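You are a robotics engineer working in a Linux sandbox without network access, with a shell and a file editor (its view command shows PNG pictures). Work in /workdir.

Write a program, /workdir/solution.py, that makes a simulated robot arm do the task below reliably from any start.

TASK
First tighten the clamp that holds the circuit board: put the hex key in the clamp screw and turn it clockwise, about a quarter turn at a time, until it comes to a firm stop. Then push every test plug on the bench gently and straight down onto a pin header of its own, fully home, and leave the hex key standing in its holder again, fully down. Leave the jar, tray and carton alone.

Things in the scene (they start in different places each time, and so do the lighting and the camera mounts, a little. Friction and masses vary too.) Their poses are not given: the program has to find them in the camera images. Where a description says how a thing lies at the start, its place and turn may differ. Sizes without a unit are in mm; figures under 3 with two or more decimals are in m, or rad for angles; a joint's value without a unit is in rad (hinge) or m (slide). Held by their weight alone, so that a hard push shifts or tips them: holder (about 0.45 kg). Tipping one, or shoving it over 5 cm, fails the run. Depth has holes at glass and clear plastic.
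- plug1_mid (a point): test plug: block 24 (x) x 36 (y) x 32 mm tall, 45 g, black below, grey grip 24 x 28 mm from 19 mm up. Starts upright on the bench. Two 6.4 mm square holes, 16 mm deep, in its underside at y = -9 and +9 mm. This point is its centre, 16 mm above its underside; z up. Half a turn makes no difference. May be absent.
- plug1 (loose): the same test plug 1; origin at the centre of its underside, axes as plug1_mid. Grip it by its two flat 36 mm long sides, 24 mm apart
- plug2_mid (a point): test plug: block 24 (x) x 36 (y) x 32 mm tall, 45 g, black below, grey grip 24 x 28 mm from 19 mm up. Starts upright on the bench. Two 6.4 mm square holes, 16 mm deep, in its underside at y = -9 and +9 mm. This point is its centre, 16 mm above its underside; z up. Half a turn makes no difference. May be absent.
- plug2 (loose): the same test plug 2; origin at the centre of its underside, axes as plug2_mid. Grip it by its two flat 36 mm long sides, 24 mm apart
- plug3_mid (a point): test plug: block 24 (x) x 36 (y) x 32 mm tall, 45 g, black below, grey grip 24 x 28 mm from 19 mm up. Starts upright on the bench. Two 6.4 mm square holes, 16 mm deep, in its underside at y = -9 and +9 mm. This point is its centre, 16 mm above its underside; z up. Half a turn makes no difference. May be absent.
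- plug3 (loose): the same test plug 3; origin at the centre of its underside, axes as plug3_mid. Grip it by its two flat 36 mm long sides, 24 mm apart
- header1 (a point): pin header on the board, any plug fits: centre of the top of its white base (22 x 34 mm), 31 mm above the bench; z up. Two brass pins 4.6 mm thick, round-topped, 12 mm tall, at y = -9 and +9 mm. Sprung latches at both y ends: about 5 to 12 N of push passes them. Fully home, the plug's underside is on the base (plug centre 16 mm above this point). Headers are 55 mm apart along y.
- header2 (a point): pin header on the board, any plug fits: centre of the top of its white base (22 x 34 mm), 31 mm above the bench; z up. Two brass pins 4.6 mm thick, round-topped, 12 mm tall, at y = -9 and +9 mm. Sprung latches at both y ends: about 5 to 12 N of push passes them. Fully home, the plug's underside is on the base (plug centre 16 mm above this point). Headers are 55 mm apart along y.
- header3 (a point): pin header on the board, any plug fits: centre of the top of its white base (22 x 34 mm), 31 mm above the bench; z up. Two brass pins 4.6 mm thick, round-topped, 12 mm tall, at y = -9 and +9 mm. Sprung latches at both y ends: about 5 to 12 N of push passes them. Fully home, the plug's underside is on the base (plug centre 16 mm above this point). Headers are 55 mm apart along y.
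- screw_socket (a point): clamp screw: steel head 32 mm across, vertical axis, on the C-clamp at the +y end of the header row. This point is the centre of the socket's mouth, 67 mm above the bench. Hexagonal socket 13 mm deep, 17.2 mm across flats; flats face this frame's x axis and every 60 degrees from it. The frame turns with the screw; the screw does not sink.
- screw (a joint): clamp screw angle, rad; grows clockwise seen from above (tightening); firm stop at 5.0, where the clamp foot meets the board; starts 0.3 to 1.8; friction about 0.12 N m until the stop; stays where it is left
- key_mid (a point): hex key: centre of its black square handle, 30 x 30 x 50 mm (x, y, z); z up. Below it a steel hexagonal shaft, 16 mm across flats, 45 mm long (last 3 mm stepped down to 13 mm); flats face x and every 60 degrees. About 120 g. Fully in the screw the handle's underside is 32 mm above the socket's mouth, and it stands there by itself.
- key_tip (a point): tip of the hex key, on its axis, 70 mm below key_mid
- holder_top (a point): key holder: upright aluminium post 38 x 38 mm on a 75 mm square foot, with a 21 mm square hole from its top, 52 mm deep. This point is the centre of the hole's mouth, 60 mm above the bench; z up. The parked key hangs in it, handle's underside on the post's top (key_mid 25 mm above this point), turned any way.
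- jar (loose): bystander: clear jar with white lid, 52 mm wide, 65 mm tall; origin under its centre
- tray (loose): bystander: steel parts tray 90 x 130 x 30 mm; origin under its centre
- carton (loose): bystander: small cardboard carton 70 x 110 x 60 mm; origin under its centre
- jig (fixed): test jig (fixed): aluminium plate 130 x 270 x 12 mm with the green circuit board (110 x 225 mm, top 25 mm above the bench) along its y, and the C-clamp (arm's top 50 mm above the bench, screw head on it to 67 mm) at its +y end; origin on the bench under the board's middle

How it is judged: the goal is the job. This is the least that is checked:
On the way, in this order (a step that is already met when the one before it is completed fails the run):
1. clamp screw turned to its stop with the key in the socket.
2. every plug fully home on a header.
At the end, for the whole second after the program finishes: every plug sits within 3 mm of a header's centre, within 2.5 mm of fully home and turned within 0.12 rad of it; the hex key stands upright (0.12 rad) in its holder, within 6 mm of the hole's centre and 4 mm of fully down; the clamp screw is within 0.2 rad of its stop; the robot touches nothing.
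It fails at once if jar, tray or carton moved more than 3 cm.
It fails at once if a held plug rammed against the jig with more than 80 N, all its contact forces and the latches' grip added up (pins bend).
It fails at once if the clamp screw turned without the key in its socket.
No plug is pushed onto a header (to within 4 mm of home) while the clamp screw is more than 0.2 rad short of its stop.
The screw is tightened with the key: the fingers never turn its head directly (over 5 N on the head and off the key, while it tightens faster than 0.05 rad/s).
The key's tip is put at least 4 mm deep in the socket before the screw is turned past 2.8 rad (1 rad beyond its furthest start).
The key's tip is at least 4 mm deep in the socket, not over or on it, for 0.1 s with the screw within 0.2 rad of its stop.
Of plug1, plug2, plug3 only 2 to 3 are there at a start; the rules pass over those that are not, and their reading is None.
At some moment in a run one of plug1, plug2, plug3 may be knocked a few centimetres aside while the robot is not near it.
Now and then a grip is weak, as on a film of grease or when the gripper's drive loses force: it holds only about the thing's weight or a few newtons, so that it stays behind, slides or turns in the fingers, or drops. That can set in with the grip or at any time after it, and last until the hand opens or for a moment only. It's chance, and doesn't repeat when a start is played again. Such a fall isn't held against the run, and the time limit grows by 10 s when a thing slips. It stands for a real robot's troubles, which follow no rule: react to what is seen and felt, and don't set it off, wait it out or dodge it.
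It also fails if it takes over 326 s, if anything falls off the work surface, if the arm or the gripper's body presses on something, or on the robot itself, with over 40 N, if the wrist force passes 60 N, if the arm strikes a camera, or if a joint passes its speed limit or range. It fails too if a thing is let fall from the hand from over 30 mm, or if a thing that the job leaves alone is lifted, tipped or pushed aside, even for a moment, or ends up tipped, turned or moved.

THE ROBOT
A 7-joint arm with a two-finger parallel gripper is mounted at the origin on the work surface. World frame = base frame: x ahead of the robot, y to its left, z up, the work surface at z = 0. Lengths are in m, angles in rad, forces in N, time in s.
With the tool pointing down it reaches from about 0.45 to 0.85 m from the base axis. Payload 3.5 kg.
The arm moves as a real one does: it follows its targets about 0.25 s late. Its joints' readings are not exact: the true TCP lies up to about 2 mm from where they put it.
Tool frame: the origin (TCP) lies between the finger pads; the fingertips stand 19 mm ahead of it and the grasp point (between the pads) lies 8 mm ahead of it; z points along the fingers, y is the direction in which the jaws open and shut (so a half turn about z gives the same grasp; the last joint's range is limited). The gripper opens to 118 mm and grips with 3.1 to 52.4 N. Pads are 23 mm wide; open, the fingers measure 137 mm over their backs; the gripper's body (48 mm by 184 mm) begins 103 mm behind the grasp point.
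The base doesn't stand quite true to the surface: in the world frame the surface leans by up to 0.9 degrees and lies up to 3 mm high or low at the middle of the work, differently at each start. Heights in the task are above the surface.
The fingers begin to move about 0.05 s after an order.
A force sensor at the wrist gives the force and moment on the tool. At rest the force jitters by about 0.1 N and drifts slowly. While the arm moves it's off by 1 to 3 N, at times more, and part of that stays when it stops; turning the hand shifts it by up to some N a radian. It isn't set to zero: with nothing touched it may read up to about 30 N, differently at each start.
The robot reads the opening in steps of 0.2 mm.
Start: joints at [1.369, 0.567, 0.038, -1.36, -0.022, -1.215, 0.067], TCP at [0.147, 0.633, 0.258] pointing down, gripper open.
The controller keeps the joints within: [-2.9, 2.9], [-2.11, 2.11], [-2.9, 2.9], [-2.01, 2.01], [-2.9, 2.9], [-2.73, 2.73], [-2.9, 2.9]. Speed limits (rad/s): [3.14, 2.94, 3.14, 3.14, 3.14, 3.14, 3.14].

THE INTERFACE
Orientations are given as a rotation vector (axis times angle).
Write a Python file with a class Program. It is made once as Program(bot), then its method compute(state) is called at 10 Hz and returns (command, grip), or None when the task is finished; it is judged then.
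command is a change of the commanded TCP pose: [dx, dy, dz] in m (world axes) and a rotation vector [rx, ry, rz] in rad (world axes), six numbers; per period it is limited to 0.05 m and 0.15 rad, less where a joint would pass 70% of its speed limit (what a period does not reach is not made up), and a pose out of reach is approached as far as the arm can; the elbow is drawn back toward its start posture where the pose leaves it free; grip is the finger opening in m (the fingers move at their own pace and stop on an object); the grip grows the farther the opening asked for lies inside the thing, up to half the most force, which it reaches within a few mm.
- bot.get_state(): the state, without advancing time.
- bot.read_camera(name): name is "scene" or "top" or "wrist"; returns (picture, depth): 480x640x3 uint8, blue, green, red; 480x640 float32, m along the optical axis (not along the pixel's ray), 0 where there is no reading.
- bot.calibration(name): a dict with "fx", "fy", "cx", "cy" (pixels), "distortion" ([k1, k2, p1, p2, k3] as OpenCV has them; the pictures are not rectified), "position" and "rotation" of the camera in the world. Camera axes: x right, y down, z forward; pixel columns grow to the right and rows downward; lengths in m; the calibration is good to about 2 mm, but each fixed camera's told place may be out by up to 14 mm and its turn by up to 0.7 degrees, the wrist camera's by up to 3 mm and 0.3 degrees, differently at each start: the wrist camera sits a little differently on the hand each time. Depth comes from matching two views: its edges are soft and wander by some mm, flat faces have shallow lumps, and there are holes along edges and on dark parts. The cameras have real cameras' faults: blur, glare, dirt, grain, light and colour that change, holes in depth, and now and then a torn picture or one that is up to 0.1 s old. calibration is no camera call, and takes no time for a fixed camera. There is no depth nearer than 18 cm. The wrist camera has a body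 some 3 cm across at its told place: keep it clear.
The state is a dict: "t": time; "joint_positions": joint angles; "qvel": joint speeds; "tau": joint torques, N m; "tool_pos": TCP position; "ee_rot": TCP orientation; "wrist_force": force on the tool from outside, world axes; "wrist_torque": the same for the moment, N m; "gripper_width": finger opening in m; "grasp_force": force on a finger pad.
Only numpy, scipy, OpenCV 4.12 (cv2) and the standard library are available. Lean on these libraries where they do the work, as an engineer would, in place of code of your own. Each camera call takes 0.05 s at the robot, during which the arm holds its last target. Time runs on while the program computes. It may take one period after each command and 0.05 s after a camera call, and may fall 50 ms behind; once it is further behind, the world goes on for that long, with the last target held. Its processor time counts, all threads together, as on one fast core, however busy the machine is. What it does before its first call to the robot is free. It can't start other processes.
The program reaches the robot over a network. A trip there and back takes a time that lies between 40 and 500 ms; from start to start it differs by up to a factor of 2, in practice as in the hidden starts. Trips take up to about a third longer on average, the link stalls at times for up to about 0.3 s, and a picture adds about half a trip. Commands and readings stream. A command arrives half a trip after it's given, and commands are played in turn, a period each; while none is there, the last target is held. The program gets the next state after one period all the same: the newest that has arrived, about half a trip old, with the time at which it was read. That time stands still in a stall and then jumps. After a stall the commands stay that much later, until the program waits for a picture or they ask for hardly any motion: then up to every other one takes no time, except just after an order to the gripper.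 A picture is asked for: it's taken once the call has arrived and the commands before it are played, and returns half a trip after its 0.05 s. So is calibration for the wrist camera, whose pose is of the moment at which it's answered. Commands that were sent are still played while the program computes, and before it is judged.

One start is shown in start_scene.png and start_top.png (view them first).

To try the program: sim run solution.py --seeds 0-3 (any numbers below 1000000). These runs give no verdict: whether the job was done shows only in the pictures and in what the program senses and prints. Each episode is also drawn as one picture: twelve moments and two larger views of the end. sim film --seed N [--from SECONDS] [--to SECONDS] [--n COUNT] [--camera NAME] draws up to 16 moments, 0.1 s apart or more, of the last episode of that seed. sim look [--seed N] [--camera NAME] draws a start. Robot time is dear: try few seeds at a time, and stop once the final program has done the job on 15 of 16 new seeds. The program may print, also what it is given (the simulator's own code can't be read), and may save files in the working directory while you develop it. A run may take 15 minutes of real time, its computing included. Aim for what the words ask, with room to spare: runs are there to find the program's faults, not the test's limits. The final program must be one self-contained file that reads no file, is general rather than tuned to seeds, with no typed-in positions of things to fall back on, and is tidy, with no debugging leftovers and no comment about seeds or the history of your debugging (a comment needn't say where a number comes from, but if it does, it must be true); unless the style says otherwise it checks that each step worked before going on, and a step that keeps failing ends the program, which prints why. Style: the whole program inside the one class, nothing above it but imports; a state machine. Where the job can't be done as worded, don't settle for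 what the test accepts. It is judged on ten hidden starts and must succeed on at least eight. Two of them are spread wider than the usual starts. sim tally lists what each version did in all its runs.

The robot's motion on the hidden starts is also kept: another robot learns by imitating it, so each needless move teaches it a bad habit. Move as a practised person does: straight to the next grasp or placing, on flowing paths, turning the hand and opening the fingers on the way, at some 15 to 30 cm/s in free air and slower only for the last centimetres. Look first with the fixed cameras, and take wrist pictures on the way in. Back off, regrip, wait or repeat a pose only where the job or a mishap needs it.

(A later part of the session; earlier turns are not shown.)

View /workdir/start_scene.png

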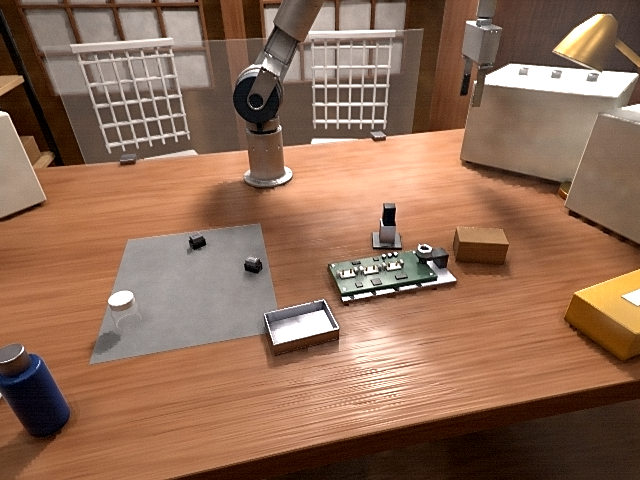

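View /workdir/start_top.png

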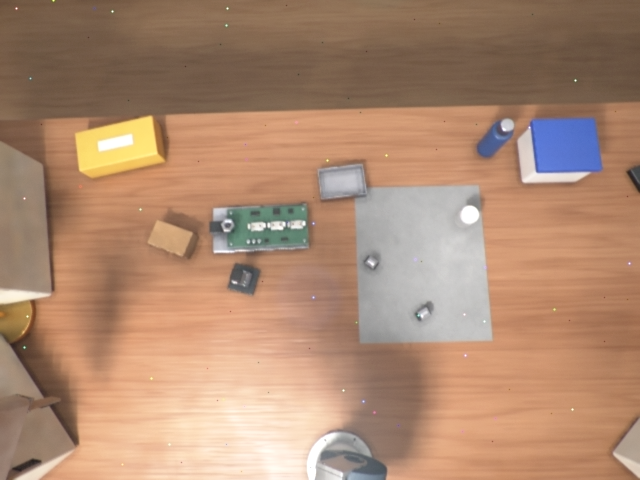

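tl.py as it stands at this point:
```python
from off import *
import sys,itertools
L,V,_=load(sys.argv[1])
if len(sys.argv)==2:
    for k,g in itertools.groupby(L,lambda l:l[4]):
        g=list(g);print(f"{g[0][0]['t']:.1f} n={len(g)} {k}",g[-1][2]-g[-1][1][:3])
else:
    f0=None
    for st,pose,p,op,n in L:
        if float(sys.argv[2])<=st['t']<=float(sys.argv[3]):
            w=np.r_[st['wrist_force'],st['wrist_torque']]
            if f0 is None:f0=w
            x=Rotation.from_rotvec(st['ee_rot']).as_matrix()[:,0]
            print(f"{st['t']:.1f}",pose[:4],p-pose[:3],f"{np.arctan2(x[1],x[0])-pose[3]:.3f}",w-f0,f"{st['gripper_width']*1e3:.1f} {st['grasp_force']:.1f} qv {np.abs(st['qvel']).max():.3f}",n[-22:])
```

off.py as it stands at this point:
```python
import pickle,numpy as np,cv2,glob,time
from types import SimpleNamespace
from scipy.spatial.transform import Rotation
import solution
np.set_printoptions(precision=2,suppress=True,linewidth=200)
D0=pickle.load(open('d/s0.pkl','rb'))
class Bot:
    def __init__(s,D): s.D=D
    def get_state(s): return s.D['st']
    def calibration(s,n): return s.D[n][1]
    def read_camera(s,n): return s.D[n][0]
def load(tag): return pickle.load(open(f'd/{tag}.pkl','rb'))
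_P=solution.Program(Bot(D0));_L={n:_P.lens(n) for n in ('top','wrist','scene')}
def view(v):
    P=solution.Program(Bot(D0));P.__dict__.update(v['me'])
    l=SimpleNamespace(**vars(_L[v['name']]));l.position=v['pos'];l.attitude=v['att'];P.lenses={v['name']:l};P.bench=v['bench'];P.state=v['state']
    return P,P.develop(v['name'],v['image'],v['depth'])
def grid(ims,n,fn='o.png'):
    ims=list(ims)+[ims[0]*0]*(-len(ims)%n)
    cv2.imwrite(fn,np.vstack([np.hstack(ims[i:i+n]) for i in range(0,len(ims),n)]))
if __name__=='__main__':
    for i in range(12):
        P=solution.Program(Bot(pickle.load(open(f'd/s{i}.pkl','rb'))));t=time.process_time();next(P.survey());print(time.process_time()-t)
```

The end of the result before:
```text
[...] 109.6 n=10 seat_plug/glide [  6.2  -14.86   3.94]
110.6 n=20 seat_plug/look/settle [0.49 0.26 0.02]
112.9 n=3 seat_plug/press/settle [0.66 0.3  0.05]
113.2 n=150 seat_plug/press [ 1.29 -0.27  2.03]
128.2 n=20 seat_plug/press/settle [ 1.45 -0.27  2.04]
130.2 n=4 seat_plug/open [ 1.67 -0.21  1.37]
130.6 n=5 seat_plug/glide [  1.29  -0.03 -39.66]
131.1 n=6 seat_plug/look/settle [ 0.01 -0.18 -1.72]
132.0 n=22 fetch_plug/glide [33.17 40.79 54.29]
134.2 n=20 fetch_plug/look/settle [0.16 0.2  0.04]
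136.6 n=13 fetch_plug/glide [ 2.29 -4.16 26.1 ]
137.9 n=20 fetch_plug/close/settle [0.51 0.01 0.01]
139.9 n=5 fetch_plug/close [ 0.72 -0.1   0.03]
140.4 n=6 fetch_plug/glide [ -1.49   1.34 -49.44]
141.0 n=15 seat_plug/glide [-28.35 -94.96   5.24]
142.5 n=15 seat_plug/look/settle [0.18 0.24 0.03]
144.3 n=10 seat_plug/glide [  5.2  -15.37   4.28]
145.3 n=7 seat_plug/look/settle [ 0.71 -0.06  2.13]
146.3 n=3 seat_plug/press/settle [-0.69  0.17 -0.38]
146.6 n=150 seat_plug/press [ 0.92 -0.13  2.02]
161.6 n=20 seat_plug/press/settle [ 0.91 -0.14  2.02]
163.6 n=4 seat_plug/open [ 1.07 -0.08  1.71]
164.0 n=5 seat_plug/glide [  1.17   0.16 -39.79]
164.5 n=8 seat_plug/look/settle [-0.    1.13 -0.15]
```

```bash
cd /workdir; python3 tl.py a_0 58 64 | awk 'NR%2==0'| cut -c1-150;echo;python3 tl.py a_0 31.8 37.5 | awk 'NR%3==0'| cut -c1-150;echo;python3 tl.py a_0 112 118 | awk 'NR%3==0'| cut -c1-150; python3 -c "
from off import *
L,V,_=load('a_0');I=[v['image'] for v in V]
z=lambda i,x,y:cv2.resize((255*(I[i][y-70:y+80,x-80:x+80]/255.)**.7).astype(np.uint8),None,fx=3,fy=3,interpolation=2)
def zd(i,x,y):
    d=V[i]['depth'][y-70:y+80,x-80:x+80];c=cv2.applyColorMap((np.clip((d-.18)/.14,0,1)*255).astype(np.uint8),cv2.COLORMAP_TURBO);c[d==0]=0;return cv2.resize(c,None,fx=3,fy=3,interpolation=0)
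grid([f(i,345,290) for f in (z,zd) for i in (3,4,15,17)]+[z(i,345,290) for i in (5,6,7,8)],4)"
```

View /workdir/o.png

```text
58.2 [593.46 148.73 147.13   0.76] [0.43 0.28 0.02] -0.000 [0.03 0.04 0.02 0.02 0.   0.  ] 54.0 0.0 qv 0.030 urn_screw/close/settle
58.4 [593.46 148.73 147.13   0.76] [0.47 0.31 0.03] -0.000 [ 0.02  0.16 -0.06  0.   -0.    0.  ] 54.0 0.0 qv 0.028 urn_screw/close/settle
58.6 [593.46 148.73 147.13   0.76] [0.52 0.33 0.  ] -0.000 [0.2  0.11 0.   0.01 0.   0.  ] 54.0 0.0 qv 0.027 turn_screw/close
58.8 [593.46 148.73 147.13   0.76] [0.57 0.33 0.  ] -0.000 [ 0.12  0.13 -0.09  0.02 -0.01 -0.  ] 43.1 0.0 qv 0.025 turn_screw/close
59.0 [593.46 148.73 147.13   0.72] [0.65 0.24 0.05] 0.035 [ 0.49 -0.5  -0.38 -0.07 -0.09 -0.01] 37.0 26.1 qv 0.022 turn_screw
59.2 [593.46 148.73 147.13   0.65] [0.46 0.19 0.06] 0.105 [ 1.24 -0.47 -0.69 -0.09 -0.25 -0.01] 37.0 26.2 qv 0.021 turn_screw
59.4 [593.46 148.73 147.13   0.58] [0.39 0.18 0.08] 0.157 [ 1.12 -0.88 -0.62 -0.13 -0.33  0.31] 37.2 26.2 qv 0.178 turn_screw
59.6 [593.46 148.73 147.13   0.51] [0.28 0.15 0.08] 0.172 [ 1.48 -0.36 -0.22 -0.13 -0.31  0.25] 37.2 26.2 qv 0.262 turn_screw
59.8 [593.46 148.73 147.13   0.44] [0.25 0.15 0.1 ] 0.171 [ 0.93 -1.03  0.36 -0.16 -0.3   0.07] 37.0 26.2 qv 0.273 turn_screw
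60.0 [593.46 148.73 147.13   0.37] [0.22 0.17 0.08] 0.170 [ 1.09 -1.14  0.92 -0.17 -0.29 -0.1 ] 37.0 26.2 qv 0.299 turn_screw
60.2 [593.46 148.73 147.13   0.3 ] [0.2  0.2  0.09] 0.171 [ 0.66 -1.16  1.66 -0.14 -0.28 -0.05] 37.0 26.2 qv 0.299 turn_screw
60.4 [593.46 148.73 147.13   0.23] [0.2 0.2 0.1] 0.171 [ 0.79 -1.11  1.36 -0.13 -0.28 -0.04] 37.0 26.2 qv 0.304 turn_screw
60.6 [593.46 148.73 147.13   0.16] [0.21 0.21 0.13] 0.171 [-0.01 -0.92  1.62 -0.13 -0.25 -0.03] 37.0 26.2 qv 0.307 turn_screw
60.8 [593.46 148.73 147.13   0.09] [0.12 0.25 0.13] 0.171 [-0.54 -0.55  2.36 -0.11 -0.19 -0.02] 37.0 26.2 qv 0.310 turn_screw
61.0 [593.46 148.73 147.13   0.02] [0.05 0.27 0.15] 0.171 [-0.5  -0.43  2.27 -0.08 -0.12 -0.  ] 37.0 26.2 qv 0.314 turn_screw
61.2 [593.46 148.73 147.13  -0.05] [-0.    0.29  0.13] 0.171 [-0.88  0.1   1.97 -0.1  -0.11 -0.01] 37.0 26.2 qv 0.316 turn_screw
61.4 [593.46 148.73 147.13  -0.12] [0.13 0.26 0.15] 0.171 [-0.75 -0.66  2.12 -0.09 -0.18 -0.  ] 37.0 26.2 qv 0.318 turn_screw
61.6 [593.46 148.73 147.13  -0.19] [0.23 0.32 0.2 ] 0.171 [ 0.42 -0.91  2.02 -0.08 -0.25  0.01] 37.0 26.2 qv 0.319 turn_screw
61.8 [593.46 148.73 147.13  -0.26] [0.27 0.31 0.19] 0.172 [ 0.73 -0.45  2.42 -0.09 -0.25  0.16] 37.0 26.2 qv 0.318 turn_screw
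62.0 [593.46 148.73 147.13  -0.33] [0.28 0.34 0.21] 0.176 [ 0.2  -0.57  2.16 -0.08 -0.25  0.28] 37.2 26.2 qv 0.322 turn_screw
62.2 [593.46 148.73 147.13  -0.4 ] [0.3  0.37 0.2 ] 0.173 [ 0.46 -0.77  2.32 -0.08 -0.26  0.29] 37.2 26.2 qv 0.319 turn_screw
62.4 [593.46 148.73 147.13  -0.47] [0.31 0.37 0.21] 0.173 [ 0.17 -0.37  1.53 -0.07 -0.28  0.3 ] 37.2 26.2 qv 0.311 turn_screw
62.6 [593.46 148.73 147.13  -0.54] [0.29 0.36 0.2 ] 0.172 [ 0.4  -0.69  1.94 -0.03 -0.29  0.2 ] 37.0 26.2 qv 0.342 turn_screw
62.8 [593.46 148.73 147.13  -0.61] [0.33 0.37 0.2 ] 0.171 [ 0.3  -0.09  1.72 -0.05 -0.29 -0.1 ] 37.0 26.2 qv 0.346 turn_screw
63.0 [593.46 148.73 147.13  -0.68] [0.37 0.38 0.22] 0.172 [ 0.18 -0.04  2.57 -0.03 -0.29  0.08] 37.0 26.2 qv 0.325 turn_screw
63.2 [593.46 148.73 147.13  -0.75] [0.35 0.37 0.21] 0.171 [ 0.48  0.23  2.26 -0.02 -0.3   0.04] 37.0 26.2 qv 0.329 turn_screw
63.4 [593.46 148.73 147.13  -0.82] [0.4  0.34 0.22] 0.171 [-0.46 -0.21  2.16 -0.04 -0.33  0.03] 37.0 26.2 qv 0.333 turn_screw
63.6 [593.46 148.73 147.13  -0.82] [0.4  0.35 0.24] 0.104 [-0.1   0.31  1.85 -0.03 -0.31  0.05] 37.0 26.2 qv 0.335 turn_screw/settle
63.8 [593.46 148.73 147.13  -0.82] [0.27 0.29 0.2 ] 0.036 [-0.09  0.51  3.11 -0.02 -0.24  0.06] 37.0 26.2 qv 0.248 turn_screw/settle
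64.0 [593.46 148.73 147.13  -0.82] [0.23 0.4  0.18] 0.004 [-0.69 -0.26  4.24 -0.13 -0.06  0.07] 37.0 26.2 qv 0.096 turn_screw/settle

32.0 [593.46 148.73 147.13   0.77] [0.17 0.15 0.01] -0.000 [ 0.1  -0.16 -0.02  0.    0.01  0.01] 54.0 0.0 qv 0.037 turn_screw/close
32.3 [593.46 148.73 147.13   0.69] [0.25 0.19 0.04] 0.080 [ 0.05 -0.3  -0.01 -0.04  0.    0.01] 32.2 24.0 qv 0.040 turn_screw
32.6 [593.46 148.73 147.13   0.45] [0.3  0.24 0.05] 0.315 [-0.09 -0.71 -0.4  -0.14  0.01  0.02] 32.2 24.0 qv 0.174 turn_screw
32.9 [593.46 148.73 147.13   0.21] [0.83 0.14 0.06] 0.387 [-1.31 -0.63  2.8  -0.21  0.28  0.13] 32.2 24.5 qv 0.607 turn_screw
33.2 [593.46 148.73 147.13  -0.03] [1.23 0.09 0.06] 0.402 [-2.6  -2.23  4.4  -0.37  0.59  0.13] 32.2 24.5 qv 0.673 turn_screw
33.5 [593.46 148.73 147.13  -0.27] [ 1.2  -0.02  0.12] 0.396 [-3.96 -0.82  3.93 -0.37  0.69  0.14] 32.2 24.5 qv 0.690 turn_screw
33.8 [593.46 148.73 147.13  -0.46] [ 1.09 -0.1   0.15] 0.351 [-3.36 -1.09  4.65 -0.39  0.77  0.14] 32.2 24.5 qv 0.701 turn_screw
34.1 [593.46 148.73 147.13  -0.57] [ 1.03 -0.12  0.2 ] 0.222 [-4.16 -1.39  4.81 -0.3   0.9   0.15] 32.2 24.5 qv 0.599 turn_screw
34.4 [593.46 148.73 147.13  -0.67] [ 0.91 -0.05  0.22] 0.183 [-4.32 -1.34  4.51 -0.32  0.93  0.17] 32.2 24.4 qv 0.372 turn_screw
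34.7 [593.46 148.73 147.13  -0.78] [ 0.86 -0.    0.2 ] 0.175 [-4.83 -1.24  4.63 -0.27  0.98  0.18] 32.2 24.4 qv 0.341 turn_screw
35.0 [593.46 148.73 147.13  -0.81] [0.82 0.04 0.23] 0.107 [-4.64 -1.39  4.94 -0.23  1.01  0.19] 32.2 24.4 qv 0.340 turn_screw/settle
35.3 [593.46 148.73 147.13  -0.81] [0.78 0.07 0.22] 0.019 [-4.8  -0.33  5.33 -0.16  1.06  0.18] 32.2 24.4 qv 0.158 turn_screw/settle
35.6 [593.46 148.73 147.13  -0.81] [ 1.08  0.52 -0.1 ] 0.001 [-8.16 -1.69 25.4  -0.53  2.02  0.19] 32.2 24.5 qv 0.059 turn_screw/settle
35.9 [593.46 148.73 147.13  -0.81] [1.51 1.05 0.07] -0.001 [-11.69  -3.25  17.08  -1.     2.94   0.17] 32.2 24.6 qv 0.060 turn_screw/settle
36.2 [593.46 148.73 147.13  -0.81] [1.26 1.04 0.09] -0.001 [-8.27 -2.7  13.16 -0.81  1.94  0.18] 32.2 24.5 qv 0.053 turn_screw/settle
36.5 [593.46 148.73 147.13  -0.81] [1.14 1.09 0.09] -0.001 [-6.45 -2.25 11.6  -0.72  1.44  0.17] 32.2 24.4 qv 0.048 turn_screw/settle
36.8 [593.46 148.73 147.13  -0.81] [1.15 1.11 0.06] -0.001 [-6.29 -2.37 11.66 -0.7   1.42  0.19] 32.2 24.4 qv 0.043 turn_screw/settle
37.1 [593.46 148.73 147.13  -0.81] [1.12 1.09 0.06] -0.001 [-6.21 -2.39 11.88 -0.71  1.42  0.18] 32.2 24.5 qv 0.039 turn_screw/open
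37.4 [593.46 148.73 147.13  -0.81] [ 0.8   1.64 -0.63] 0.000 [-1.12  0.71  0.16  0.08 -0.01  0.08] 53.8 0.0 qv 0.048 turn_screw/look/settle

112.2 [616.09  67.57  83.5    1.82] [ 0.35  0.25 -0.  ] -0.000 [ 0.17  0.09 -0.41 -0.01  0.02  0.  ] 24.0 26.2 qv 0.027 seat_plug/look/settle
112.5 [616.09  67.57  83.5    1.82] [0.49 0.26 0.02] -0.000 [ 0.09  0.13 -0.49 -0.01  0.    0.01] 24.0 26.2 qv 0.024 seat_plug/look/settle
113.1 [616.09  67.57  83.5    1.82] [0.66 0.3  0.05] -0.000 [ 0.12  0.14 -0.33  0.    0.    0.01] 24.0 26.2 qv 0.004 seat_plug/press/settle
113.4 [616.09  67.57  82.     1.82] [0.67 0.27 1.54] -0.000 [ 0.04  0.12 -0.44  0.   -0.    0.01] 24.0 26.2 qv 0.017 seat_plug/press
113.7 [616.09  67.57  80.95   1.82] [-0.01  0.16  2.  ] -0.000 [ 0.07  0.13 -0.59  0.    0.01 -0.01] 24.0 26.2 qv 0.018 seat_plug/press
114.0 [616.09  67.57  79.58   1.82] [-0.73  0.03  2.  ] -0.000 [-0.1   0.16 -0.26  0.    0.    0.01] 24.0 26.2 qv 0.017 seat_plug/press
114.3 [616.09  67.57  78.37   1.82] [-0.57  0.06  2.  ] -0.000 [ 0.07 -0.01 -0.13 -0.01 -0.    0.01] 24.0 26.2 qv 0.015 seat_plug/press
114.6 [616.09  67.57  77.88   1.82] [0.14 0.03 2.  ] -0.000 [-2.02  0.24  8.34  0.07  0.49  0.01] 24.0 26.2 qv 0.013 seat_plug/press
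114.9 [616.09  67.57  77.67   1.82] [0.36 0.   2.  ] -0.000 [-3.33  0.35 14.62  0.14  0.83  0.03] 24.0 26.2 qv 0.012 seat_plug/press
115.2 [616.09  67.57  77.63   1.82] [ 0.48 -0.07  2.  ] -0.000 [-3.46  0.4  16.8   0.18  0.85  0.02] 24.0 26.2 qv 0.011 seat_plug/press
115.5 [616.09  67.57  77.58   1.82] [ 0.63 -0.07  2.02] -0.000 [-3.74  0.19 17.15  0.11  0.9   0.02] 24.0 26.2 qv 0.009 seat_plug/press
115.8 [616.09  67.57  77.58   1.82] [ 0.89 -0.16  2.03] -0.000 [-3.08  0.25 17.13  0.12  0.79  0.01] 24.0 26.2 qv 0.008 seat_plug/press
116.1 [616.09  67.57  77.56   1.82] [ 0.97 -0.19  2.01] -0.000 [-2.47  0.05 16.64  0.09  0.68  0.02] 24.0 26.2 qv 0.007 seat_plug/press
116.4 [616.09  67.57  77.56   1.82] [ 1.06 -0.18  2.03] -0.000 [-2.69  0.11 16.93  0.1   0.69  0.01] 24.0 26.2 qv 0.007 seat_plug/press
116.7 [616.09  67.57  77.56   1.82] [ 1.04 -0.21  2.01] -0.000 [-2.86  0.14 17.21  0.09  0.75  0.01] 24.0 26.2 qv 0.006 seat_plug/press
117.0 [616.09  67.57  77.56   1.82] [ 1.05 -0.21  2.  ] -0.000 [-3.06  0.26 17.27  0.08  0.8   0.01] 24.0 26.2 qv 0.005 seat_plug/press
117.3 [616.09  67.57  77.56   1.82] [ 1.07 -0.19  2.  ] -0.000 [-3.18  0.2  17.61  0.09  0.82  0.01] 24.0 26.2 qv 0.005 seat_plug/press
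117.6 [616.09  67.57  77.56   1.82] [ 1.1  -0.22  2.04] -0.000 [-3.24  0.22 17.67  0.09  0.87  0.01] 24.0 26.2 qv 0.004 seat_plug/press
117.9 [616.09  67.57  77.55   1.82] [ 1.07 -0.21  2.  ] -0.000 [-3.48  0.25 17.7   0.09  0.9   0.01] 24.0 26.2 qv 0.004 seat_plug/press
```

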